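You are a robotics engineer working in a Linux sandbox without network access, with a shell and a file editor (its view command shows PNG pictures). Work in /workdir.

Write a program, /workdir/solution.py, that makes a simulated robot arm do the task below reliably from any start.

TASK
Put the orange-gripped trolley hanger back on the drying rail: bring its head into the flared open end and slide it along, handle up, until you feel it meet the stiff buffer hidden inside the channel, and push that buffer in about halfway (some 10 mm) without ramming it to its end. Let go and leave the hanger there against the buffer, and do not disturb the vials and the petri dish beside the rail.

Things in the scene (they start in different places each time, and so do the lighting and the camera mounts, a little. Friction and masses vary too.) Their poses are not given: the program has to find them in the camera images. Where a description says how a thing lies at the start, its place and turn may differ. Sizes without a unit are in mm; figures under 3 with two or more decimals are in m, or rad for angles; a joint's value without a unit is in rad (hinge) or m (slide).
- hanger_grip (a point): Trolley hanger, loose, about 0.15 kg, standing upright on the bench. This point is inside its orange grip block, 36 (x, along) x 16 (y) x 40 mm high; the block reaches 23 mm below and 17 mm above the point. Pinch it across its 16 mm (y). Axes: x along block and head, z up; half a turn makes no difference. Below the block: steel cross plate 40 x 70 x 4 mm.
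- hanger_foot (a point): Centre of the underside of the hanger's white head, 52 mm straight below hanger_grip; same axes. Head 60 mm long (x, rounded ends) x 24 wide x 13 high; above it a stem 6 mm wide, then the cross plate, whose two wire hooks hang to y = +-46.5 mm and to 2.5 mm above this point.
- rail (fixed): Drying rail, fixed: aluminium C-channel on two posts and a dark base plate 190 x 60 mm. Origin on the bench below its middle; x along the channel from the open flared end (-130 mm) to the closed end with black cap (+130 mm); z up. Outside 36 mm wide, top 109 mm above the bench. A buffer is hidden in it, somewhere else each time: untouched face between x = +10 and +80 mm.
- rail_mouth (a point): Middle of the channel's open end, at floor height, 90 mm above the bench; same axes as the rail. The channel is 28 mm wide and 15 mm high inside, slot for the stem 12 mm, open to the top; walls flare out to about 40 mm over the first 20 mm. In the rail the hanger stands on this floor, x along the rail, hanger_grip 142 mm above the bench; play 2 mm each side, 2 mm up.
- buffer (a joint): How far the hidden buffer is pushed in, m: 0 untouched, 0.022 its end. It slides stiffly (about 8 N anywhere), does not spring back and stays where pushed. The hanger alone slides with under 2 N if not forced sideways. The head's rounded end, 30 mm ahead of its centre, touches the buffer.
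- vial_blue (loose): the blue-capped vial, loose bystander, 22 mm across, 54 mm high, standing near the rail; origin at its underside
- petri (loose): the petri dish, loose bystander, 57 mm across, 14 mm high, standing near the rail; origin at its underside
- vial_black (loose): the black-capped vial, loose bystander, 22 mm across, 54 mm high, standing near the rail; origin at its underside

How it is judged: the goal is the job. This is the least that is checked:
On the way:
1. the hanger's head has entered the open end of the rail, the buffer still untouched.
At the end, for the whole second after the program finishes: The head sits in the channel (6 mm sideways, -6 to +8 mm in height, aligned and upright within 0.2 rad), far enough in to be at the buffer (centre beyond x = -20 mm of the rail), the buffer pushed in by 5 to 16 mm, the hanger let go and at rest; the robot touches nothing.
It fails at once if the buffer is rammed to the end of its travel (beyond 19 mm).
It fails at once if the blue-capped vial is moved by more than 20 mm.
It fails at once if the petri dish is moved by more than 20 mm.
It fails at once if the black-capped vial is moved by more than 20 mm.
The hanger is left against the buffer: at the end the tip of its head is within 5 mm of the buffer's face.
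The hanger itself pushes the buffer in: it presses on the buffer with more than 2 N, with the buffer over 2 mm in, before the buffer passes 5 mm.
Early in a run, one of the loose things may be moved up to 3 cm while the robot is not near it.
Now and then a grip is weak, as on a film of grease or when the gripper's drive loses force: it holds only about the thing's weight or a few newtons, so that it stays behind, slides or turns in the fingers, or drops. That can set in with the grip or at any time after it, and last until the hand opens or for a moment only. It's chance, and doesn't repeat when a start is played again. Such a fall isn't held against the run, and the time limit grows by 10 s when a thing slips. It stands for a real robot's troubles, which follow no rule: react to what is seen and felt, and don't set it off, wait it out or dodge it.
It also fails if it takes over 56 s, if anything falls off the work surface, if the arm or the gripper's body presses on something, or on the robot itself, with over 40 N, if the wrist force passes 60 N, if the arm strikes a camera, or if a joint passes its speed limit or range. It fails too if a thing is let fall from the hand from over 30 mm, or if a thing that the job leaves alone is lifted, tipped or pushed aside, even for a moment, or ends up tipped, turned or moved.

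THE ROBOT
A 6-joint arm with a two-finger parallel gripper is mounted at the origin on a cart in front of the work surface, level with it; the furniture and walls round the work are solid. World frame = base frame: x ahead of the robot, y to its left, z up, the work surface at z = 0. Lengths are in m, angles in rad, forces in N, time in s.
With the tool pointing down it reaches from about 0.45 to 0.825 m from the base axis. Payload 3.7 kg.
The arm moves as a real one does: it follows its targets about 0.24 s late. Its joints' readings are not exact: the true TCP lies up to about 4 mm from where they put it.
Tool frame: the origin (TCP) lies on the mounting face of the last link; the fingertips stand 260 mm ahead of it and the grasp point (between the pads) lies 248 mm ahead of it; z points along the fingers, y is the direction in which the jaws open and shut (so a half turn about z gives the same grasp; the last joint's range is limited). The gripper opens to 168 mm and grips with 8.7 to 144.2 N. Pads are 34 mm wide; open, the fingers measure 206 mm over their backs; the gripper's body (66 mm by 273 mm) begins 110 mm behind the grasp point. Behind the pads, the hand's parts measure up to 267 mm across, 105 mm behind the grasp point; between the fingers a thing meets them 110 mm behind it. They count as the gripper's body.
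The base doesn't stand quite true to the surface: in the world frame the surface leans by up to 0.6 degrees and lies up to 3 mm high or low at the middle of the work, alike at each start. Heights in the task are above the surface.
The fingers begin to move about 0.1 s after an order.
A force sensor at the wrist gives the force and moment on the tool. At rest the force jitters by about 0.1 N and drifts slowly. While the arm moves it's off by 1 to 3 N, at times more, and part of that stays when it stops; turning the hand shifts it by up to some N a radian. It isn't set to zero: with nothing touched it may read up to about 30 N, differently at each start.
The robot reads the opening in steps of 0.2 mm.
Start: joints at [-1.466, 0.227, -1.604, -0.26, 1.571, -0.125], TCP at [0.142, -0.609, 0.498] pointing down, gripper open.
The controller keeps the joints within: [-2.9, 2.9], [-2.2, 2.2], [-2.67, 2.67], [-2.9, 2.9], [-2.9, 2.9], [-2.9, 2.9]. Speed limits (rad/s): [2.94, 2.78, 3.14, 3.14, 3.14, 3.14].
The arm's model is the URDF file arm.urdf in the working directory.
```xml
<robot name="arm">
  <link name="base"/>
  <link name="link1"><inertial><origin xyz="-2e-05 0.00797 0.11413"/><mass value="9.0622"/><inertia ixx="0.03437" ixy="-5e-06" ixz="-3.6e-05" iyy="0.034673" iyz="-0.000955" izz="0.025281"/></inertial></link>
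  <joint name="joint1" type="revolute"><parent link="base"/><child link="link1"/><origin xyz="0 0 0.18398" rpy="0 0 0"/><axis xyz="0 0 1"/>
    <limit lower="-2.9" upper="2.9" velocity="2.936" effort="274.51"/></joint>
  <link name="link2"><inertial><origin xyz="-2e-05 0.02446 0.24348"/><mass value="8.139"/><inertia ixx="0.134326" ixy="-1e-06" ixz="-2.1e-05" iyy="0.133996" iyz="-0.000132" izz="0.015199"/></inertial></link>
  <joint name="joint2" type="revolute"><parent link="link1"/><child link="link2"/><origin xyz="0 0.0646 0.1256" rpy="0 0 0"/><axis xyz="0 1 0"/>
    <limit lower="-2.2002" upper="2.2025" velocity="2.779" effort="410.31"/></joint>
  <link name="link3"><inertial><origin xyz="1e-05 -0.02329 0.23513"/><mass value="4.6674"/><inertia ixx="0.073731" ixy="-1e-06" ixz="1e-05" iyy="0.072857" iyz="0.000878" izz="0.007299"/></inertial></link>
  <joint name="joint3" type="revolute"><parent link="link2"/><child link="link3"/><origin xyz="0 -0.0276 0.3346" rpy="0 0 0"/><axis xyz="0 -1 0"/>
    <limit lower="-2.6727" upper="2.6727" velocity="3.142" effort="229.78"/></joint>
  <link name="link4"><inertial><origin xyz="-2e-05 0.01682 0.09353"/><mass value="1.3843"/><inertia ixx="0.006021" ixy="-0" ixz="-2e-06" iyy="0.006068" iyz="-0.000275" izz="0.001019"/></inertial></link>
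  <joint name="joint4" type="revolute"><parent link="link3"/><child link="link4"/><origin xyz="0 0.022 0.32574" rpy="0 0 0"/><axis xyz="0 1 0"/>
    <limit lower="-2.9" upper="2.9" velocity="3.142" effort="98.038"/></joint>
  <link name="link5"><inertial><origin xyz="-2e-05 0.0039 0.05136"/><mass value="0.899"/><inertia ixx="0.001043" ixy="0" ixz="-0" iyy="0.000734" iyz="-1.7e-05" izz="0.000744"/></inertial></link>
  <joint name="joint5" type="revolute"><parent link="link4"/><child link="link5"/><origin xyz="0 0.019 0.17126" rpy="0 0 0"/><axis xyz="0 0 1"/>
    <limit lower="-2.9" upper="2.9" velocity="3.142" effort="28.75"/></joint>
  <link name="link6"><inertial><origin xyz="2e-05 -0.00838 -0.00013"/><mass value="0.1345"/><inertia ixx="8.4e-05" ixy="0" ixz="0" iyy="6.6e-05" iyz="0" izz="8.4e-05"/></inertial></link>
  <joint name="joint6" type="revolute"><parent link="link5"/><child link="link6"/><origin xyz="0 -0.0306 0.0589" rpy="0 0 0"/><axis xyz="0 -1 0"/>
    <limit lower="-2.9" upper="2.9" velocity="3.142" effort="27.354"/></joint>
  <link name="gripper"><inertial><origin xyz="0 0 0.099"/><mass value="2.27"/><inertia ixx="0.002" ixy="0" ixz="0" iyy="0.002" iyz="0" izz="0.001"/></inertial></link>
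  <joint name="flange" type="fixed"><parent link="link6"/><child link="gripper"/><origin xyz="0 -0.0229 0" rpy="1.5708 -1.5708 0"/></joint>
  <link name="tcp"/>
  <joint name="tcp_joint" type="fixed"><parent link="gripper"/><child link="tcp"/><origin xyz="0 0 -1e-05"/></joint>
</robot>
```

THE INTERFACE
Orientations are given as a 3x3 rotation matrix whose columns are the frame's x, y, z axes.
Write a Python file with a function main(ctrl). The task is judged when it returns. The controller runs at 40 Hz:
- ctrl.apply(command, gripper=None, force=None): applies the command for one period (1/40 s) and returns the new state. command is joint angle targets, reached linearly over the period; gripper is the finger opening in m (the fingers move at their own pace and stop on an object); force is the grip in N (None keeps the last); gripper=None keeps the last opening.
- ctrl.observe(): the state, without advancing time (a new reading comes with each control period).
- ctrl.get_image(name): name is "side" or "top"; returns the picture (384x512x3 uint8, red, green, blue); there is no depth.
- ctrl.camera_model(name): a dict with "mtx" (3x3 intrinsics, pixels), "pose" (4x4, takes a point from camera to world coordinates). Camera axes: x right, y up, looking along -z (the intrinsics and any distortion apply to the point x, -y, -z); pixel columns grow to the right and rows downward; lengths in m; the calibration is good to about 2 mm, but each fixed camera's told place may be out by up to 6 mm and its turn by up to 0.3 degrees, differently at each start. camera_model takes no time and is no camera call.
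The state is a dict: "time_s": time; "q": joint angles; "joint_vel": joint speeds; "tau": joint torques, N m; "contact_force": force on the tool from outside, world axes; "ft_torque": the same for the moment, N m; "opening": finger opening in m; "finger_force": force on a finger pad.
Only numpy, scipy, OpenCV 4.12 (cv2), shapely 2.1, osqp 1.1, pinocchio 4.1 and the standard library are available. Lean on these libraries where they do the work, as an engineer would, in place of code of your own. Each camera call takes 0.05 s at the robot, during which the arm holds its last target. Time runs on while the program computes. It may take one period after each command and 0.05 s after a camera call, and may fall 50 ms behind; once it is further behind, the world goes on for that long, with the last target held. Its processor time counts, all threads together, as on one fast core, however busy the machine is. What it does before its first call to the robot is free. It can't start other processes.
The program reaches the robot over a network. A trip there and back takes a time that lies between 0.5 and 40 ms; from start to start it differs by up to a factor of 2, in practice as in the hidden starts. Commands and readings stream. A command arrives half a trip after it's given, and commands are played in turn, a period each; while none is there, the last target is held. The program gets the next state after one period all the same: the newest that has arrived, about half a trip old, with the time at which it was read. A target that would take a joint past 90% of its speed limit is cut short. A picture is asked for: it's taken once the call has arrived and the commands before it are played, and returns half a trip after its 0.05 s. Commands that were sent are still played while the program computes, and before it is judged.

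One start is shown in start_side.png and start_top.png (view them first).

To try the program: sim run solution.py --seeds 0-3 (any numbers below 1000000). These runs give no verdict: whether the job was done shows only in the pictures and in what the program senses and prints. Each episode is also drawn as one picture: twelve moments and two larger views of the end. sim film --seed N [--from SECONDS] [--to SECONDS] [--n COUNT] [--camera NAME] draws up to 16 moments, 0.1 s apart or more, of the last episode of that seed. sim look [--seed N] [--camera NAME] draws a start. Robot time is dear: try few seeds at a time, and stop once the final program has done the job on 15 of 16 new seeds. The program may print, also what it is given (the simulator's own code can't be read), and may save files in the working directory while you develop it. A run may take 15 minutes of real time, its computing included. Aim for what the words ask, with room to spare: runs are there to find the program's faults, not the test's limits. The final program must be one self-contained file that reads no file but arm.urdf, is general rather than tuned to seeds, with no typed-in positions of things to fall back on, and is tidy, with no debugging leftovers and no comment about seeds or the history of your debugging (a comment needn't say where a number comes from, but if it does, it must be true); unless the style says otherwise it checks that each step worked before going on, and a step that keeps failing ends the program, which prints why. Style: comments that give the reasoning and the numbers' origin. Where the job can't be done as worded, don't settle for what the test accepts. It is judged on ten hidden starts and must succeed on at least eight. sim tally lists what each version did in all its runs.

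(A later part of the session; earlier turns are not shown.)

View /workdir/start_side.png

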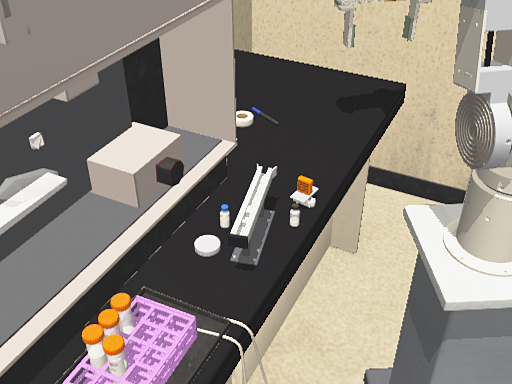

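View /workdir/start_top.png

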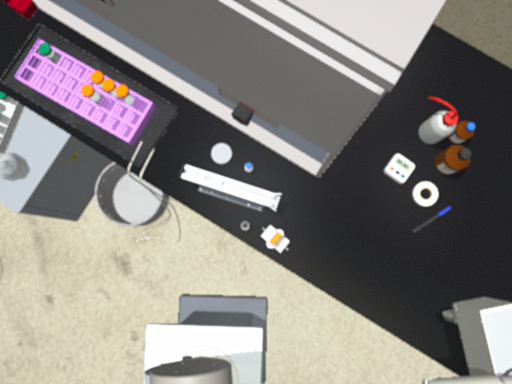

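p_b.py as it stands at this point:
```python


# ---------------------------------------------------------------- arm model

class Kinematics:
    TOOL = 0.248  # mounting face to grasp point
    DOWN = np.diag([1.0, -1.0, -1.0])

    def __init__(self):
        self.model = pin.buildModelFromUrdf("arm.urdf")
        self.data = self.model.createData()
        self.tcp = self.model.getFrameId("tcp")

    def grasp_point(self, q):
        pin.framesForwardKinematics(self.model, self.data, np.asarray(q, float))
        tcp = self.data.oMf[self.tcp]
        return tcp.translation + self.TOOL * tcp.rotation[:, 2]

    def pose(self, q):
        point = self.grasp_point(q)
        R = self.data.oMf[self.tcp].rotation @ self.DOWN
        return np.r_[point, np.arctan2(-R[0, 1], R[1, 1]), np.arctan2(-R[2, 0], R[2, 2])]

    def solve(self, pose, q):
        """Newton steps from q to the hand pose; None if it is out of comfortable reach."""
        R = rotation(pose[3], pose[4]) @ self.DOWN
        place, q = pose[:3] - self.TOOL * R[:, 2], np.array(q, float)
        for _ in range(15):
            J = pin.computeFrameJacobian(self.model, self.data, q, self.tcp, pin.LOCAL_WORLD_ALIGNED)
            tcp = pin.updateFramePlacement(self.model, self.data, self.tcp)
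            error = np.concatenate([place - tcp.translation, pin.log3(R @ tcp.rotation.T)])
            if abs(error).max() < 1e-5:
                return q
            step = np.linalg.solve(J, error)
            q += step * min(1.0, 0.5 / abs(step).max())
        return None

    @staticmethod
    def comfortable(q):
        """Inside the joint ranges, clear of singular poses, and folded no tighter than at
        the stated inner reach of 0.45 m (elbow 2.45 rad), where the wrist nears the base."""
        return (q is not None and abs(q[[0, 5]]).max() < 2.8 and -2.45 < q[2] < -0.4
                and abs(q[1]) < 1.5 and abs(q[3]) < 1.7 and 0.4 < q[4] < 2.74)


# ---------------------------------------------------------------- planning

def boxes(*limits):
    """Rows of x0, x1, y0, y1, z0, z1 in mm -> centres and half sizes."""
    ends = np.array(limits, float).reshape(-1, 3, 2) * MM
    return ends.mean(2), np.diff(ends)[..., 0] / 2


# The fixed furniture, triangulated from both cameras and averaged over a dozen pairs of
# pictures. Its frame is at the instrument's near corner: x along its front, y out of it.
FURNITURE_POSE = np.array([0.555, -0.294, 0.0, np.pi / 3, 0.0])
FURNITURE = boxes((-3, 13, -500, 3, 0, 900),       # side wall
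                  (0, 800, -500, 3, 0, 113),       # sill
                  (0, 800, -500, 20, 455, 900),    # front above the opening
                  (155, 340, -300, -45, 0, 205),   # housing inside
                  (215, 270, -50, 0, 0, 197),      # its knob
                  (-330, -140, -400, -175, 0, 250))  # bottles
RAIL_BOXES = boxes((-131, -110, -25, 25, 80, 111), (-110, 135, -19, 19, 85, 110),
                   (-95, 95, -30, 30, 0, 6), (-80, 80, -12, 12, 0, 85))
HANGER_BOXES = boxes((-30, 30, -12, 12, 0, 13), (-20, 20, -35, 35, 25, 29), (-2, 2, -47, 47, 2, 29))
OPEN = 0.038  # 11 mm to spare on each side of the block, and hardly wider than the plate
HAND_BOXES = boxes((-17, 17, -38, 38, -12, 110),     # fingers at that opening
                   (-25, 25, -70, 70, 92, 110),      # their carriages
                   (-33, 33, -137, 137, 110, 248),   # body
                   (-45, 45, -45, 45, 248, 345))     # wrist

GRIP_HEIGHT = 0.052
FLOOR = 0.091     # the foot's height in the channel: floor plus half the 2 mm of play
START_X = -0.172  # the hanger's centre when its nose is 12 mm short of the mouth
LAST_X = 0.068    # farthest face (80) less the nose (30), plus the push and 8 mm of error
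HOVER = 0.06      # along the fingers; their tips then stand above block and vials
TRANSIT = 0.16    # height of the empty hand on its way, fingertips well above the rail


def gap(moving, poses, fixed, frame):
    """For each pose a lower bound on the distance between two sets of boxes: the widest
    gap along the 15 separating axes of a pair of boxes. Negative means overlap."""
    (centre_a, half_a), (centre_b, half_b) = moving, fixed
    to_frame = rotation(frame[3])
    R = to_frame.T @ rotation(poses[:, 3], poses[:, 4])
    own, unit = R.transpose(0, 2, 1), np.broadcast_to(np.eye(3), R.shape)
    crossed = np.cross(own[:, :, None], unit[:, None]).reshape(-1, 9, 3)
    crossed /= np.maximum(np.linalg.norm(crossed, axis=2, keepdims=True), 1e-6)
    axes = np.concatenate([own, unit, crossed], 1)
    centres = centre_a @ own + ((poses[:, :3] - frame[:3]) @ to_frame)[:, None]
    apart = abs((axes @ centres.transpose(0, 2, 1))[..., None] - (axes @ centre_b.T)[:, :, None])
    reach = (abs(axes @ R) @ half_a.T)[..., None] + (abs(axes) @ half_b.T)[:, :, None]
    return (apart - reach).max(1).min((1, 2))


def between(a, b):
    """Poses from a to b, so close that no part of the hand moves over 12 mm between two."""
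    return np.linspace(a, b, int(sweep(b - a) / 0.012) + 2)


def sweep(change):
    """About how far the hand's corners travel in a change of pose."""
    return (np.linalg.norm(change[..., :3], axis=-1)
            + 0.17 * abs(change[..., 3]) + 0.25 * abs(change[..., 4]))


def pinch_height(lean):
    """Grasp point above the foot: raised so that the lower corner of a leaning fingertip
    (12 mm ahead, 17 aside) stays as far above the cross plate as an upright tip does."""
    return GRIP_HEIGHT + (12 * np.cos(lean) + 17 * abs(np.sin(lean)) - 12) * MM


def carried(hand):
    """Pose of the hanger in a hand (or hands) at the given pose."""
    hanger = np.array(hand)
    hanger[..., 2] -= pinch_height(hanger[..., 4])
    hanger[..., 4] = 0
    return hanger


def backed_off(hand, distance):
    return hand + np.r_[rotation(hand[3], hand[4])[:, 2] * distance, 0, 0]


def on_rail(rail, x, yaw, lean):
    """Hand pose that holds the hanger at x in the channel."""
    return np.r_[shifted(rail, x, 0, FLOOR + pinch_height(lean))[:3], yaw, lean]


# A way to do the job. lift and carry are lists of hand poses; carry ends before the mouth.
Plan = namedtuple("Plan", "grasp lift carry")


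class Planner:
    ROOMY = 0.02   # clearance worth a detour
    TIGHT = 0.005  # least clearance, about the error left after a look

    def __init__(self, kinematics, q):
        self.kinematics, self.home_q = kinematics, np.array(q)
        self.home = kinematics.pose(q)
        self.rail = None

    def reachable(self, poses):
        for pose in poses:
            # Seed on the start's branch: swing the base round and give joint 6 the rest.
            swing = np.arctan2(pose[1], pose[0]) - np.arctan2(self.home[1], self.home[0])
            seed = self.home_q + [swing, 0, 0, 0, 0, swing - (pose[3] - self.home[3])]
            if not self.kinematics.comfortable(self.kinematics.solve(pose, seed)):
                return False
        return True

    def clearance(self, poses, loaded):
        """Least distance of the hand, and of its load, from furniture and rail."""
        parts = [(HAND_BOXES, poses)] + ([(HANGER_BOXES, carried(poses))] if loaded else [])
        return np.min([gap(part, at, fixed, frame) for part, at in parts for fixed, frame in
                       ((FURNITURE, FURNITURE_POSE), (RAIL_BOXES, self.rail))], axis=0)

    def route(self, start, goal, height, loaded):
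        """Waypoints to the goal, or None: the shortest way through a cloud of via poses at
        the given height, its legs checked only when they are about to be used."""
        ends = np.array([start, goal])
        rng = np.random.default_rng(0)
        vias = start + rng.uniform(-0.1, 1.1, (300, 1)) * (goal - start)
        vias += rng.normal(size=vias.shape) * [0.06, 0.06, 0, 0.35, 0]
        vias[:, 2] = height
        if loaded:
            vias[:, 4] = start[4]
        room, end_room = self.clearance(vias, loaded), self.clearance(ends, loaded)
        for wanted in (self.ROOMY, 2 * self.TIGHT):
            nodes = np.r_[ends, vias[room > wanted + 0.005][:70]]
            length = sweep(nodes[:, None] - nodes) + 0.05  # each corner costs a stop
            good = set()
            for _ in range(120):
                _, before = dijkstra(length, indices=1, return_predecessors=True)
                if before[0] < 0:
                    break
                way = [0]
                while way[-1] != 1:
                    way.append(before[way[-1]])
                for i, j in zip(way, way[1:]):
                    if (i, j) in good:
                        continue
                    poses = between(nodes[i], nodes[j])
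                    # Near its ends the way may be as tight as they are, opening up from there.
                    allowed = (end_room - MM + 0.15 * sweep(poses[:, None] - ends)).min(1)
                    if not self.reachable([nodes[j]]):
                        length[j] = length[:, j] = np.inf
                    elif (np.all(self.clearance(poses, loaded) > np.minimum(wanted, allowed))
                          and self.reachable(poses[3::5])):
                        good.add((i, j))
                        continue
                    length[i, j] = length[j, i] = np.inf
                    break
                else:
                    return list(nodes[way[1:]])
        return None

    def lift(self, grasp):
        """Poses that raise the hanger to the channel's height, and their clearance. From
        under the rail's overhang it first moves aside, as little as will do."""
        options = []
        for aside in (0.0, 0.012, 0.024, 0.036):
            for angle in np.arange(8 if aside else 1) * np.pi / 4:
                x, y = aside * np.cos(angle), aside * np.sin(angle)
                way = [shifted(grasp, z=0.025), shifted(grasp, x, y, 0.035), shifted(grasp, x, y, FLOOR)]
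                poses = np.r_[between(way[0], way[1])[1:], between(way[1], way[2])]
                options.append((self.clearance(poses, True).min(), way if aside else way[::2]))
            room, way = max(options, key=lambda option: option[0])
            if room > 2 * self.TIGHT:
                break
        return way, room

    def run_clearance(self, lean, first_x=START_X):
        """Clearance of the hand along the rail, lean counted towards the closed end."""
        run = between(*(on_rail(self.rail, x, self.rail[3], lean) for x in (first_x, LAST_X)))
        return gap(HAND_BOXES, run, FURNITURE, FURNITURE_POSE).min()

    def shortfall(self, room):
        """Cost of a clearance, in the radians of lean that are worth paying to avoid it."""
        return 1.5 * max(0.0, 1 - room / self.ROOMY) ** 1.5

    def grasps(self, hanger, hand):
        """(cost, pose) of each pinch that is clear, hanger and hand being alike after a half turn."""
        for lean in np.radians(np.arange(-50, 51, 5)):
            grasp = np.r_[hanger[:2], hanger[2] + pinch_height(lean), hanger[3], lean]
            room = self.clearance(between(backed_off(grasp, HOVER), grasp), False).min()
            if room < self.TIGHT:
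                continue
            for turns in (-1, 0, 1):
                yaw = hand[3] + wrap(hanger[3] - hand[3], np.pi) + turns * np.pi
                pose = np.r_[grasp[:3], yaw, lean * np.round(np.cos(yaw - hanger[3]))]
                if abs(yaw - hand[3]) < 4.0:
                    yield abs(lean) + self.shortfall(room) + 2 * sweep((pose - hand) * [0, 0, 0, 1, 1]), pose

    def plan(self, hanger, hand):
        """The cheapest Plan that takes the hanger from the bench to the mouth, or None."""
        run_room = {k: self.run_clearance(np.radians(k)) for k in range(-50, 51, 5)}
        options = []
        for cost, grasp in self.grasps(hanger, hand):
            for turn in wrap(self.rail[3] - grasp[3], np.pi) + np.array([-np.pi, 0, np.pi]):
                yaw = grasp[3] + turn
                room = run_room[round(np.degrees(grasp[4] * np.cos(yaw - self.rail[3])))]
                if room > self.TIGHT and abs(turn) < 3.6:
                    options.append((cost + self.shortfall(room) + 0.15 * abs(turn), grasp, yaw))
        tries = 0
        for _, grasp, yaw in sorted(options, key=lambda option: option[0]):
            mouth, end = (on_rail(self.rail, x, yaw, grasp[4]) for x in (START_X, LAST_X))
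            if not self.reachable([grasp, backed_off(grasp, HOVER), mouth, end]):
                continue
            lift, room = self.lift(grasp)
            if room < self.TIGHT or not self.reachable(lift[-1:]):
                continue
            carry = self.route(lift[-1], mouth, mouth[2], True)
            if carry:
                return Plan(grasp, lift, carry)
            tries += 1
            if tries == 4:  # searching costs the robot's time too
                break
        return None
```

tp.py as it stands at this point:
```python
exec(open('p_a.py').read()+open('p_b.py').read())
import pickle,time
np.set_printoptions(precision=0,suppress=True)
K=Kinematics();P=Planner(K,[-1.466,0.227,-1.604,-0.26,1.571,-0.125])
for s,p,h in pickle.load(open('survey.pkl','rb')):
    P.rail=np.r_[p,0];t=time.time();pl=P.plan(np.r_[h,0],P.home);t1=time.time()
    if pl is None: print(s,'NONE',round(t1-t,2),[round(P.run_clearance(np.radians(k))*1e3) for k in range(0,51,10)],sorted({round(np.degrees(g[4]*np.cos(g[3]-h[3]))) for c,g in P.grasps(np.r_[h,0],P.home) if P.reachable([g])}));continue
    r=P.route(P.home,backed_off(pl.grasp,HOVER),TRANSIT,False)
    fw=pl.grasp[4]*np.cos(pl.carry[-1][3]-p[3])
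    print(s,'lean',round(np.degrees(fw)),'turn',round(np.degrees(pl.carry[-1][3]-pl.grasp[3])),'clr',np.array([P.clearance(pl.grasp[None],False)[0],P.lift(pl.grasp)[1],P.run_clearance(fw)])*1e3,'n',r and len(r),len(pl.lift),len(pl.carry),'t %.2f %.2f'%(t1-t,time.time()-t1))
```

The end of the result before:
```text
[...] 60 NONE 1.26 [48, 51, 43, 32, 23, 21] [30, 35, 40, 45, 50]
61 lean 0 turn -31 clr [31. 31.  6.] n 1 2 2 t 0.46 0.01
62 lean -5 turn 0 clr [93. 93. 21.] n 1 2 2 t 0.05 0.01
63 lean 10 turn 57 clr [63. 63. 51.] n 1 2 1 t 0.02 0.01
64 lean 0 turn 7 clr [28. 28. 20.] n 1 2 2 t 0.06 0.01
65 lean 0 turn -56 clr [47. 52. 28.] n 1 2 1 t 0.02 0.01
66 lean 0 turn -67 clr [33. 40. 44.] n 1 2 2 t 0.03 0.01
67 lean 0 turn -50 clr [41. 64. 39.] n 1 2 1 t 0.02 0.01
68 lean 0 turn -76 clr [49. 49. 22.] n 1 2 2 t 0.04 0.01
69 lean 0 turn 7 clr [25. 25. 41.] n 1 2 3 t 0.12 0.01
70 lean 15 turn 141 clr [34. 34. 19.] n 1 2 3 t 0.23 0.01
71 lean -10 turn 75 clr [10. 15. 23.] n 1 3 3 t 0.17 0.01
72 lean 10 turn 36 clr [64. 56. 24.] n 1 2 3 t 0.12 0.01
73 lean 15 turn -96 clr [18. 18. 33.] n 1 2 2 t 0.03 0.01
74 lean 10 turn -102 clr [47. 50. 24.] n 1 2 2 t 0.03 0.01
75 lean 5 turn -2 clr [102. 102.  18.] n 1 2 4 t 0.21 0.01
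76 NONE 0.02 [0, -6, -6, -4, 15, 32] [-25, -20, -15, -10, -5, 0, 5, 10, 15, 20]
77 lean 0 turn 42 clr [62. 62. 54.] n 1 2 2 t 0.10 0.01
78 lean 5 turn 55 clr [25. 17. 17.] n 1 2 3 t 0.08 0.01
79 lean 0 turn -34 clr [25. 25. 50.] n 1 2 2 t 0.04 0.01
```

```bash
cd /workdir; python - <<'E'
s=open('p_b.py').read()
a=s.index("    @staticmethod\n    def comfortable");b=s.index("# ---------------------------------------------------------------- planning")
s=s[:a]+'''    def comfortable(self, q):
        """Inside the joint ranges, away from singular poses, and with joint 4 (50 mm in
        radius, by the pictures) clear of the base column (90 mm), the cart and the vials."""
        if q is None:
            return False
        pin.forwardKinematics(self.model, self.data, q)
        x, y, z = self.data.oMi[4].translation
        return (abs(q[[0, 5]]).max() < 2.8 and -2.6 < q[2] < -0.4 and abs(q[1]) < 2.0
                and abs(q[3]) < 1.9 and 0.35 < q[4] < 2.8 and np.hypot(x, y) > 0.185 and z > 0.12)


'''+s[b:]
s=s.replace("np.arange(-50, 51, 5)","np.arange(-55, 56, 5)").replace("range(-50, 51, 5)","range(-55, 56, 5)")
open('p_b.py','w').write(s)
E
python tp.py | grep -E "NONE|lean -?[3-5][05]"
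cat > tq.py <<'E'
exec(open('p_a.py').read()+open('p_b.py').read())
import pickle,time
np.set_printoptions(precision=2,suppress=True)
K=Kinematics();P=Planner(K,[-1.466,0.227,-1.604,-0.26,1.571,-0.125])
def q(pose):
    sw=np.arctan2(pose[1],pose[0])-np.arctan2(P.home[1],P.home[0]);r=K.solve(pose,P.home_q+[sw,0,0,0,0,sw-(pose[3]-P.home[3])])
    if r is None: return None
    ok=K.comfortable(r);w=K.data.oMi[4].translation;return r,np.array([np.hypot(*w[:2]),w[2]]),ok
for s,p,h in pickle.load(open('survey.pkl','rb')):
  if s in(11,17,33,35,45,59,60,76):
    P.rail=np.r_[p,0];print(s)
    for l in (40,55): print('  run',l,round(P.run_clearance(np.radians(l))*1e3),q(on_rail(P.rail,START_X,p[3]-np.pi,-np.radians(l))),q(on_rail(P.rail,LAST_X,p[3]-np.pi,-np.radians(l))))
    G=[g for c,g in P.grasps(np.r_[h,0],P.home) if abs(g[3]+1.34)<1.57]
    print('  ',[(round(np.degrees(g[4])),P.reachable([g])) for g in G])
E
python tq.py
```

```text
11 NONE 0.01 [0, -5, -5, -5, -5, 0] [-20, -15, -10, -5, 0, 5, 10]
23 lean -30 turn 77 clr [18. 18. 54.] n 1 2 1 t 0.02 0.01
33 lean 30 turn -42 clr [13. 13. 18.] n 2 2 1 t 0.02 0.03
35 NONE 1.05 [0, -36, -16, 4, 17, 0] [5, 10, 15, 20, 25, 30, 35, 40, 45, 50, 55]
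45 NONE 1.32 [0, -16, -16, -3, 16, 29] [-5, 0, 5, 10, 15, 20, 25, 30, 35, 40, 45, 50, 55]
59 NONE 0.01 [0, -20, -20, -20, -6, 0] [-55, -50, -45, -40, -35, -30, -25, -20, -15, -10]
60 NONE 1.31 [48, 51, 43, 32, 23, 21] [30, 35, 40, 45, 50, 55]
76 NONE 1.15 [0, -6, -6, -4, 15, 32] [-25, -20, -15, -10, -5, 0, 5, 10, 15, 20, 25, 30, 35, 40, 45, 50, 55]
11
  run 40 -5 (array([-0.33,  0.15, -2.13, -0.52,  0.9 ,  1.88]), array([0.3 , 0.43]), np.True_) (array([ 0.05,  0.46, -1.52,  0.05,  1.02,  2.31]), array([0.45, 0.48]), np.True_)
  run 55 -9 (array([-0.23,  0.27, -2.  , -0.26,  0.69,  2.12]), array([0.34, 0.42]), np.True_) (array([ 0.11,  0.67, -1.19,  0.44,  0.88,  2.52]), array([0.52, 0.48]), np.True_)
   [(20, True), (15, True), (10, True), (5, True), (0, True), (-5, True), (-10, True), (-15, False), (-20, False), (-25, False), (-30, False), (-35, False), (-40, False), (-45, False), (-50, False), (-55, False)]
17
  run 40 39 (array([-0.02,  0.19, -1.95, -0.23,  0.95,  2.13]), array([0.34, 0.46]), np.True_) (array([ 0.29,  0.64, -1.18,  0.27,  1.09,  2.46]), array([0.52, 0.5 ]), np.True_)
  run 55 39 (array([ 0.06,  0.36, -1.74,  0.1 ,  0.78,  2.36]), array([0.4 , 0.46]), np.True_) (array([ 0.35,  0.95, -0.67,  0.76,  0.97,  2.64]), array([0.6 , 0.49]), np.True_)
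   [(-25, True), (-30, False), (-35, False), (-40, False), (-45, False), (-50, False), (-55, False)]
33
  run 40 20 (array([-0.24,  0.12, -2.15, -0.49,  0.9 ,  1.91]), array([0.29, 0.43]), np.True_) (array([ 0.13,  0.44, -1.53,  0.06,  1.03,  2.34]), array([0.45, 0.48]), np.True_)
  run 55 20 (array([-0.14,  0.24, -2.02, -0.22,  0.7 ,  2.15]), array([0.34, 0.43]), np.True_) (array([ 0.2 ,  0.66, -1.2 ,  0.45,  0.89,  2.54]), array([0.52, 0.48]), np.True_)
   [(-30, True), (-35, False), (-40, False), (-45, False), (-50, False)]
35
  run 40 17 (array([-0.32,  0.3 , -2.16, -0.92,  0.87,  1.53]), array([0.31, 0.38]), np.True_) (array([ 0.1 ,  0.35, -1.78, -0.26,  0.93,  2.06]), array([0.39, 0.45]), np.True_)
  run 55 -7 (array([-0.22,  0.4 , -2.15, -0.89,  0.61,  1.69]), array([0.32, 0.35]), np.True_) (array([ 0.17,  0.49, -1.58,  0.07,  0.75,  2.29]), array([0.45, 0.45]), np.True_)
   [(5, True), (10, True), (15, True), (20, True), (25, True), (30, True), (35, True), (40, True), (45, True), (50, True), (55, True)]
45
  run 40 16 (array([-0.33,  0.19, -2.28, -0.9 ,  0.87,  1.57]), array([0.27, 0.38]), np.True_) (array([ 0.11,  0.28, -1.85, -0.22,  0.95,  2.12]), array([0.37, 0.46]), np.True_)
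  run 55 29 (array([-0.22,  0.3 , -2.25, -0.83,  0.62,  1.75]), array([0.29, 0.36]), np.True_) (array([ 0.19,  0.43, -1.64,  0.12,  0.78,  2.35]), array([0.43, 0.46]), np.True_)
   [(-5, True), (0, True), (5, True), (10, True), (15, True), (20, True), (25, True), (30, True), (35, True), (40, True), (45, True), (50, True), (55, True)]
59
  run 40 -6 (array([-0.34,  0.19, -2.18, -0.7 ,  0.88,  1.72]), array([0.3, 0.4]), np.True_) (array([ 0.06,  0.39, -1.66, -0.08,  0.98,  2.21]), array([0.42, 0.47]), np.True_)
  run 55 -3 (array([-0.24,  0.29, -2.1 , -0.52,  0.64,  1.94]), array([0.32, 0.39]), np.True_) (array([ 0.13,  0.57, -1.39,  0.28,  0.82,  2.43]), array([0.48, 0.47]), np.True_)
   [(55, True), (50, True), (45, True), (40, True), (35, True), (30, True), (25, True), (20, True), (15, True), (10, True), (-35, False)]
60
  run 40 23 (array([-0.12,  0.19, -2.15, -0.64,  0.88,  1.77]), array([0.3 , 0.41]), np.True_) (array([ 0.26,  0.42, -1.6 , -0.04,  0.99,  2.24]), array([0.43, 0.47]), np.True_)
  run 55 21 (array([-0.03,  0.29, -2.06, -0.44,  0.65,  1.99]), array([0.33, 0.4 ]), np.True_) (array([ 0.33,  0.61, -1.32,  0.33,  0.83,  2.45]), array([0.5 , 0.47]), np.True_)
   [(30, True), (35, True), (40, True), (45, True), (50, True), (55, True)]
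76
  run 40 15 (array([-0.32,  0.16, -2.29, -0.85,  0.87,  1.61]), array([0.27, 0.39]), np.True_) (array([ 0.11,  0.28, -1.83, -0.18,  0.96,  2.15]), array([0.38, 0.46]), np.True_)
  run 55 33 (array([-0.22,  0.26, -2.25, -0.74,  0.62,  1.81]), array([0.28, 0.37]), np.True_) (array([ 0.19,  0.45, -1.6 ,  0.16,  0.79,  2.38]), array([0.44, 0.46]), np.True_)
   [(25, True), (20, True), (15, True), (10, True), (5, True), (0, True), (-5, True), (-10, True), (-15, True), (-20, True), (-25, True), (-30, True), (-35, True), (-40, True), (-45, True), (-50, True), (-55, True)]
```

```bash
cd /workdir; python - <<'E'
s=open('p_b.py').read()
a=s.index("    def route(");b=s.index("    def lift(")
s=s[:a]+'''    def vias(self, start, goal, height):
        """Poses worth passing through: either end, and the poses halfway round in the
        turn, drawn out from the instrument's front and moved along it."""
        out = rotation(FURNITURE_POSE[3])
        middle = (start + goal) / 2
        centres = [start, goal, np.r_[start[:3], middle[3:]], np.r_[goal[:3], middle[3:]]]
        return np.array([np.r_[(centre[:3] + out @ [x, y, 0])[:2], height, centre[3:]]
                         for centre in centres for x in (-0.1, -0.04, 0, 0.04, 0.1)
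                         for y in (0, 0.025, 0.05, 0.09, 0.14)])

    def route(self, start, goal, height, loaded):
        """Waypoints to the goal, or None: the shortest way through the via poses, its legs
        checked only when they are about to be used."""
        ends, vias = np.array([start, goal]), self.vias(start, goal, height)
        room, end_room = self.clearance(vias, loaded), self.clearance(ends, loaded)
        legs = {}

        def spare(a, b):
            """Least clearance on a leg. Near its ends the way may be as tight as they are,
            so long as it opens up from there."""
            if (*a, *b) not in legs:
                poses = between(a, b)
                room = self.clearance(poses, loaded)
                excused = (end_room - 2 * MM + 0.1 * sweep(poses[:, None] - ends)).min(1)
                least = room[room < excused].min(initial=1.0)
                legs[*a, *b] = least if least < self.TIGHT or self.reachable(poses[3::5]) else 0.0
            return legs[*a, *b]

        if spare(start, goal) > self.ROOMY:
            return [goal]
        usable = np.array([r > 2 * self.TIGHT and self.reachable([v]) for v, r in zip(vias, room)])
        for wanted in (self.ROOMY, 2 * self.TIGHT):
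            nodes = np.r_[ends, vias[usable & (room > wanted)]]
            length = sweep(nodes[:, None] - nodes) + 0.05  # each corner costs a stop
            for _ in range(200):
                _, towards = dijkstra(length, indices=1, return_predecessors=True)
                if towards[0] < 0:
                    break
                way = [0]
                while way[-1] != 1:
                    way.append(towards[way[-1]])
                steps = sorted(zip(way, way[1:]), key=min)  # the legs at the ends fail most
                blocked = next(((i, j) for i, j in steps if spare(nodes[i], nodes[j]) < wanted), None)
                if blocked is None:
                    return list(nodes[way[1:]])
                length[blocked] = length[blocked[::-1]] = np.inf
        return None

'''+s[b:]
s=s.replace("legs[*a, *b]","legs[(*a, *b)]")
open('p_b.py','w').write(s)
E
python tp.py
```

```text
0 lean 0 turn -40 clr [47. 47. 56.] n 2 2 1 t 0.02 0.02
1 lean 0 turn 35 clr [148. 148.  26.] n 1 2 2 t 0.06 0.00
2 lean 0 turn -6 clr [78. 78. 33.] n 1 2 2 t 0.07 0.00
3 lean -5 turn 11 clr [18. 13. 13.] n 1 2 3 t 0.07 0.00
4 lean 0 turn 18 clr [58. 50. 56.] n 1 2 2 t 0.04 0.00
5 lean 0 turn 63 clr [44. 31. 20.] n 1 2 2 t 0.04 0.00
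6 lean 20 turn -62 clr [21. 21. 17.] n 1 2 2 t 0.04 0.00
7 lean 0 turn -38 clr [49. 64. 47.] n 1 2 1 t 0.02 0.00
8 lean 0 turn 47 clr [121. 121.  47.] n 1 2 2 t 0.05 0.00
9 lean 0 turn -48 clr [33. 45. 45.] n 1 2 1 t 0.02 0.00
10 lean 0 turn -17 clr [54. 54. 34.] n 1 2 1 t 0.02 0.00
11 NONE 0.01 [0, -5, -5, -5, -5, 0] [-20, -15, -10, -5, 0, 5, 10]
12 lean -5 turn 72 clr [27. 22. 29.] n 2 2 2 t 0.04 0.02
13 lean 15 turn 138 clr [ 5.  5. 48.] n 2 3 2 t 0.05 0.05
14 lean 0 turn -4 clr [80. 80. 56.] n 1 2 3 t 0.18 0.00
15 lean 0 turn 16 clr [ 6. 12. 64.] n 2 3 1 t 0.02 0.03
16 lean 0 turn 4 clr [56. 56. 32.] n 1 2 2 t 0.04 0.00
17 lean 25 turn -77 clr [13. 13. 42.] n 1 2 1 t 0.02 0.00
18 lean 0 turn -23 clr [97. 97. 56.] n 1 2 1 t 0.02 0.00
19 lean -10 turn 14 clr [20. 20. 20.] n 1 2 2 t 0.04 0.00
20 lean -5 turn 31 clr [35. 35. 34.] n 1 2 2 t 0.03 0.01
21 lean 0 turn -54 clr [49. 64. 64.] n 1 2 1 t 0.02 0.00
22 lean -15 turn 1 clr [16. 12. 15.] n 1 3 2 t 0.03 0.01
23 lean -30 turn 77 clr [18. 18. 54.] n 1 2 1 t 0.02 0.00
24 lean -5 turn 77 clr [23. 13.  7.] n 2 2 3 t 0.06 0.02
25 lean 0 turn -64 clr [33. 37. 41.] n 1 2 1 t 0.02 0.00
26 lean 25 turn 129 clr [ 9. 15. 52.] n 1 3 3 t 0.28 0.01
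27 lean 0 turn 75 clr [64. 64. 53.] n 1 2 2 t 0.06 0.00
28 lean 0 turn -70 clr [27. 24. 52.] n 1 2 2 t 0.03 0.00
29 lean 0 turn -57 clr [33. 51. 33.] n 1 2 1 t 0.02 0.00
30 lean 0 turn -54 clr [79. 64. 22.] n 1 2 2 t 0.04 0.00
31 lean 0 turn -69 clr [33. 33. 39.] n 1 2 2 t 0.03 0.00
32 lean 0 turn -37 clr [92. 92. 12.] n 1 2 2 t 0.05 0.00
33 lean 30 turn -42 clr [13. 13. 18.] n 2 2 1 t 0.02 0.02
34 lean 10 turn -14 clr [27. 27. 25.] n 2 2 1 t 0.02 0.04
35 NONE 0.58 [0, -36, -16, 4, 17, 0] [5, 10, 15, 20, 25, 30, 35, 40, 45, 50, 55]
36 lean 0 turn 54 clr [110. 110.  56.] n 1 2 2 t 0.05 0.00
37 lean 0 turn 65 clr [84. 72. 56.] n 1 2 2 t 0.08 0.00
38 lean 10 turn -61 clr [21. 21. 21.] n 1 2 2 t 0.03 0.00
39 lean 25 turn 4 clr [ 7. 14. 17.] n 2 3 2 t 0.10 0.02
40 lean 0 turn 82 clr [75. 86. 56.] n 1 2 1 t 0.02 0.00
41 lean 5 turn -134 clr [42. 35. 25.] n 1 2 1 t 0.15 0.00
42 lean 0 turn -4 clr [59. 59. 10.] n 1 2 2 t 0.03 0.00
43 lean 25 turn 70 clr [40. 48.  6.] n 1 2 2 t 0.03 0.00
44 lean 0 turn -89 clr [25. 16. 21.] n 1 2 2 t 0.03 0.00
45 NONE 0.95 [0, -16, -16, -3, 16, 29] [-5, 0, 5, 10, 15, 20, 25, 30, 35, 40, 45, 50, 55]
46 lean -5 turn 8 clr [20. 16.  7.] n 1 2 2 t 0.03 0.00
47 lean -5 turn 67 clr [28. 23. 28.] n 1 2 2 t 0.04 0.00
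48 lean 0 turn 80 clr [33. 45. 10.] n 1 2 2 t 0.03 0.00
49 lean 0 turn 41 clr [27. 20. 56.] n 1 2 2 t 0.06 0.00
50 lean 0 turn 52 clr [180. 180.  39.] n 1 2 2 t 0.07 0.00
51 lean 0 turn -67 clr [74. 71. 48.] n 1 2 2 t 0.04 0.00
52 lean 0 turn 6 clr [58. 49. 51.] n 1 2 2 t 0.04 0.00
53 lean 5 turn -114 clr [20. 14. 23.] n 1 2 2 t 0.03 0.00
54 lean 0 turn 13 clr [44. 39. 12.] n 1 2 1 t 0.02 0.00
55 lean 0 turn -70 clr [64. 64. 51.] n 1 2 1 t 0.02 0.00
56 lean 0 turn 35 clr [51. 40. 33.] n 1 2 3 t 0.08 0.00
57 lean 0 turn 45 clr [83. 83. 35.] n 1 2 2 t 0.05 0.00
58 lean 0 turn 69 clr [51. 86. 48.] n 1 2 1 t 0.02 0.00
59 NONE 0.01 [0, -20, -20, -20, -6, 0] [-55, -50, -45, -40, -35, -30, -25, -20, -15, -10]
60 NONE 0.96 [48, 51, 43, 32, 23, 21] [30, 35, 40, 45, 50, 55]
61 lean 20 turn 149 clr [59. 62. 22.] n 1 2 3 t 0.13 0.00
62 lean 0 turn 0 clr [83. 83. 43.] n 1 2 2 t 0.04 0.00
63 lean 0 turn 57 clr [80. 86. 53.] n 1 2 1 t 0.02 0.00
64 lean 0 turn 7 clr [28. 28. 20.] n 1 2 2 t 0.07 0.00
65 lean 0 turn -56 clr [47. 52. 28.] n 1 2 1 t 0.02 0.00
66 lean 0 turn -67 clr [33. 40. 44.] n 1 2 1 t 0.02 0.00
67 lean 0 turn -50 clr [41. 64. 39.] n 1 2 1 t 0.02 0.00
68 lean 0 turn -76 clr [49. 49. 22.] n 1 2 2 t 0.04 0.00
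69 lean 0 turn 7 clr [25. 25. 41.] n 1 2 3 t 0.09 0.00
70 lean 15 turn 141 clr [34. 34. 19.] n 1 2 2 t 0.15 0.00
71 lean -10 turn 75 clr [10. 15. 23.] n 1 3 3 t 0.11 0.01
72 lean 10 turn 36 clr [64. 56. 24.] n 1 2 2 t 0.13 0.01
73 lean 15 turn -96 clr [18. 18. 33.] n 1 2 2 t 0.03 0.00
74 lean 10 turn -102 clr [47. 50. 24.] n 1 2 1 t 0.02 0.00
75 lean 10 turn -2 clr [76. 76. 28.] n 1 2 3 t 0.34 0.00
76 NONE 0.86 [0, -6, -6, -4, 15, 32] [-25, -20, -15, -10, -5, 0, 5, 10, 15, 20, 25, 30, 35, 40, 45, 50, 55]
77 lean 0 turn 42 clr [62. 62. 54.] n 1 2 2 t 0.07 0.00
78 lean 5 turn 55 clr [25. 17. 17.] n 1 2 2 t 0.03 0.00
79 lean 0 turn -34 clr [25. 25. 50.] n 1 2 2 t 0.05 0.00
```

```bash
cd /workdir; cat > tq.py <<'E'
exec(open('p_a.py').read()+open('p_b.py').read())
import pickle,time
np.set_printoptions(precision=0,suppress=True,linewidth=200)
K=Kinematics();P=Planner(K,[-1.466,0.227,-1.604,-0.26,1.571,-0.125])
old=P.route
def f(p): return np.r_[relative(p,FURNITURE_POSE)*1e3,np.degrees(p[3]-np.pi/3),np.degrees(p[4])]
def route(a,b,h,l):
    r=old(a,b,h,l);v=P.vias(a,b,h);print('  ',f(a),f(b),P.clearance(np.array([a,b]),l)*1e3,r is not None)
    if not route.n: print((P.clearance(v,l)*1e3).reshape(4,25));print(np.array([P.reachable([x]) for x in v]).reshape(4,25)*1)
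    route.n+=1;return r
P.route=route
for s,p,h in pickle.load(open('survey.pkl','rb')):
  if s in(35,45,60,76):
    P.rail=np.r_[p,0];print(s);route.n=0;P.plan(np.r_[h,0],P.home)
E
python tq.py
```

```text
35
   [-45.  33. 151. -39. -40.] [ -27.   76.  151. -167.  -40.] [21. 11.] False
[[108. 114. 113. 106. 127.  52.  61.  55.  58.  80.  21.  22.  16.  19.  49.  -1.   0.   0.   0.  28.   0.   0.   0.   0.  19.]
 [-37. -13.  12.  50.  95. -16. -10.   0.  39.  73.  11.   5.   9.  18.  64.   0.   0.   0.   6.  55.   0.   0.   0.   0.  47.]
 [ 44.  69.  94. 103. 114.  39.  45.  52.  45.  60.   9.  19.  13.   6.  40.   0.   0.   0.   0.  30.   0.   0.   0.   0.  22.]
 [ 87.  89.  87.  96. 112.  37.  31.  29.  49.  87.   0.   0.   1.  29.  78.   0.   0.   0.  21.  70.   0.   0.   0.  12.  60.]]
[[1 1 1 1 1 1 1 1 1 0 1 1 1 1 0 1 1 1 0 0 1 1 1 0 0]
 [1 1 1 1 0 1 1 1 1 0 1 1 1 1 0 1 1 1 1 1 1 1 1 1 1]
 [0 0 0 0 0 0 0 0 0 0 0 0 0 0 0 0 0 0 0 0 0 0 0 0 0]
 [0 0 0 0 0 0 0 0 0 0 0 0 0 0 0 0 0 0 0 0 0 0 0 0 0]]
   [-45.  33. 151. -39. -35.] [ -27.   76.  151. -167.  -35.] [21. 11.] False
   [-45.  33. 152. -39. -45.] [ -27.   76.  152. -167.  -45.] [21. 11.] False
45
   [-58.  95. 152. -27. -45.] [ -40.  119.  152. -169.  -45.] [26. 11.] False
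[[123. 119. 114. 122. 145.  65.  60.  60.  69.  92.  26.  21.  23.  33.  65.   0.   0.   0.   8.  45.   0.   0.   0.   0.  36.]
 [  3.  27.  52.  90.  88.  -8.  17.  41.  43.  73.  11.   6.  11.  22.  65.   0.   0.   0.   9.  58.   0.   0.   0.   3.  52.]
 [ 92. 100. 107. 110. 117.  58.  53.  48.  50.  70.  18.  13.   9.  23.  61.   3.   0.   0.   6.  53.   0.   0.   0.   0.  47.]
 [ 94.  89.  89.  95. 111.  35.  30.  30.  48.  88.   0.   0.   5.  31.  80.   0.   0.   0.  23.  72.   0.   0.   0.  18.  67.]]
[[1 1 1 1 1 1 1 1 1 1 1 1 1 1 0 1 1 1 0 0 1 1 0 0 0]
 [1 1 1 0 0 1 1 1 0 0 1 1 1 1 0 1 1 1 1 0 1 1 1 1 1]
 [0 0 0 0 0 0 0 0 0 0 0 0 0 0 0 0 0 0 0 0 0 0 0 0 0]
 [0 0 0 0 0 0 0 0 0 0 0 0 0 0 0 0 0 0 0 0 0 0 0 0 0]]
   [-58.  95. 151. -27. -40.] [ -40.  119.  151. -169.  -40.] [26. 11.] False
   [-58.  95. 152. -27. -50.] [ -40.  119.  152. -169.  -50.] [26. 11.] False
   [-58.  95. 152. -27. -55.] [ -40.  119.  152. -169.  -55.] [26. 11.] False
60
   [ 51.  75. 151. -26. -35.] [  65.  126.  151. -166.  -35.] [19. 11.] False
[[ 48.  63.  79. 112. 127.  29.  54.  56.  54.  73.  19.  23.  17.  16.  37. -17.  -6.   0.   0.  16. -12.   0.   0.   0.   7.]
 [ 20.  26.  49.  86.  97.  50.  44.  38.  38.  74.  11.   5.   9.  17.  64.   0.   0.   0.   6.  54.   0.   0.   0.   0.  45.]
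 [ 41.  66.  91. 101. 106.  41.  55.  49.  41.  57.  28.  16.  10.   1.  35.   8.   1.   0.   0.  23.  13.   0.   0.   0.  15.]
 [ 92.  87.  88.  92. 106.  35.  29.  28.  44.  88.   0.   0.   5.  30.  78.   0.   0.   0.  20.  69.   0.   0.   0.  12.  60.]]
[[1 1 1 1 0 1 1 1 0 0 1 1 1 0 0 1 1 1 0 0 1 1 1 0 0]
 [1 1 1 0 0 1 1 1 1 0 1 1 1 1 0 1 1 1 1 1 1 1 1 1 1]
 [0 0 0 0 0 0 0 0 0 0 0 0 0 0 0 0 0 0 0 0 0 0 0 0 0]
 [0 0 0 0 0 0 0 0 0 0 0 0 0 0 0 0 0 0 0 0 0 0 0 0 0]]
   [ 51.  75. 151. -26. -40.] [  65.  126.  151. -166.  -40.] [27. 11.] False
   [ 51.  75. 152. -26. -45.] [  65.  126.  152. -166.  -45.] [29. 11.] False
   [ 51.  75. 152. -26. -50.] [  65.  126.  152. -166.  -50.] [29. 11.] False
76
   [-185.  132.  152.  -54.  -45.] [ -40.  129.  152. -170.  -45.] [141.  11.] False
[[239. 235. 231. 224. 235. 180. 176. 172. 168. 190. 141. 136. 132. 135. 166. 101.  97.  96. 105. 143.  42.  41.  45.  67. 108.]
 [ 10.  35.  59.  92.  88.   0.  25.  42.  45.  73.  11.   7.  12.  24.  66.   0.   0.   0.  10.  59.   0.   0.   0.   6.  55.]
 [144. 140. 136. 153. 191.  95.  97. 116. 146. 183.  95.  95. 111. 141. 163.  88.  95.  95. 107. 126.  44.  40.  36.  51.  88.]
 [ 88.  94.  90. 101. 120.  39.  35.  31.  46.  84.   0.   0.   0.  28.  78.   0.   0.   0.  25.  71.   0.   0.   0.  18.  67.]]
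[[1 1 1 1 1 1 1 1 0 0 1 1 0 0 0 0 0 0 0 0 0 0 0 0 0]
 [1 1 1 0 0 1 1 1 0 0 1 1 1 1 0 1 1 1 1 0 1 1 1 1 1]
 [0 0 0 0 0 0 0 0 0 0 0 0 0 0 0 0 0 0 0 0 0 0 0 0 0]
 [0 0 0 0 0 0 0 0 0 0 0 0 0 0 0 0 0 0 0 0 0 0 0 0 0]]
   [-185.  132.  151.  -54.  -40.] [ -40.  129.  151. -170.  -40.] [141.  11.] False
   [-185.  132.  152.  -54.  -50.] [ -40.  129.  152. -170.  -50.] [141.  11.] False
   [-185.  132.  152.  -54.  -55.] [ -40.  129.  152. -170.  -55.] [141.  11.] False
```

```bash
cd /workdir; python - <<'E'
s=open('p_b.py').read()
a=s.index("def carried(");b=s.index("def backed_off")
s=s[:a]+'''def carried(hand, pinch):
    """Pose of the hanger in a hand (or hands) that took it leaning by pinch."""
    hanger = np.array(hand)
    hanger[..., 4] -= pinch
    hanger[..., :3] -= rotation(hanger[..., 3], hanger[..., 4])[..., 2] * pinch_height(pinch)
    return hanger


'''+s[b:]
s=s.replace('''def clearance(self, poses, loaded):
        """Least distance of the hand, and of its load, from furniture and rail."""
        parts = [(HAND_BOXES, poses)] + ([(HANGER_BOXES, carried(poses))] if loaded else [])''','''def clearance(self, poses, pinch=None):
        """Least distance from furniture and rail of the hand and, if the lean of its pinch
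        is given, of the hanger in it."""
        parts = [(HAND_BOXES, poses)]
        if pinch is not None:
            parts.append((HANGER_BOXES, carried(poses, pinch)))''')
s=s.replace('''        middle = (start + goal) / 2
        centres = [start, goal, np.r_[start[:3], middle[3:]], np.r_[goal[:3], middle[3:]]]
''','''        middle = (start + goal) / 2
        centres = [start, goal, np.r_[start[:3], middle[3:]], np.r_[goal[:3], middle[3:]]]
        if abs(middle[4]) > 0.15:  # the arm cannot lean far towards its own base
            centres += [np.r_[end[:4], 0] for end in (start, goal)]
''').replace('''turn, drawn out from the instrument's front and moved along it."""''','''turn or upright, drawn out from the instrument's front and moved along it."""''')
s=s.replace("height, loaded):","height, pinch=None):").replace(", loaded)",", pinch)").replace("self.clearance(poses, True)","self.clearance(poses, grasp[4])").replace("grasp), False)","grasp))").replace("mouth[2], True)","mouth[2], grasp[4])")
open('p_b.py','w').write(s)
E
sed -i 's/TRANSIT,False/TRANSIT/; s/pl.grasp\[None\],False/pl.grasp[None]/' tp.py; python tp.py | grep -E "NONE|None|lean -?[2-5][05]"
```

```text
6 lean 20 turn -62 clr [21. 21. 17.] n 1 2 2 t 0.05 0.01
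11 NONE 0.01 [0, -5, -5, -5, -5, 0] [-20, -15, -10, -5, 0, 5, 10]
17 lean 25 turn -77 clr [13. 13. 42.] n 1 2 1 t 0.02 0.01
23 lean -30 turn 77 clr [18. 18. 54.] n 1 2 1 t 0.02 0.01
26 lean 25 turn 129 clr [ 9. 15. 52.] n 1 3 3 t 0.33 0.01
33 lean 30 turn -42 clr [13. 13. 18.] n 2 2 1 t 0.02 0.03
35 lean 40 turn -128 clr [30. 21. 17.] n 1 2 2 t 0.10 0.01
39 lean 25 turn 4 clr [ 7. 14. 17.] n 2 3 2 t 0.13 0.03
43 lean 25 turn 70 clr [40. 48.  6.] n 1 2 2 t 0.05 0.01
45 lean 45 turn -141 clr [28. 24. 25.] n 1 2 2 t 0.23 0.01
59 NONE 0.01 [0, -20, -20, -20, -6, 0] [-55, -50, -45, -40, -35, -30, -25, -20, -15, -10]
60 lean 35 turn -140 clr [19. 19. 28.] n 1 2 2 t 0.18 0.01
61 lean 20 turn 149 clr [59. 62. 22.] n 1 2 3 t 0.16 0.01
76 lean 45 turn -116 clr [138. 140.  24.] n 1 2 4 t 0.25 0.01
```

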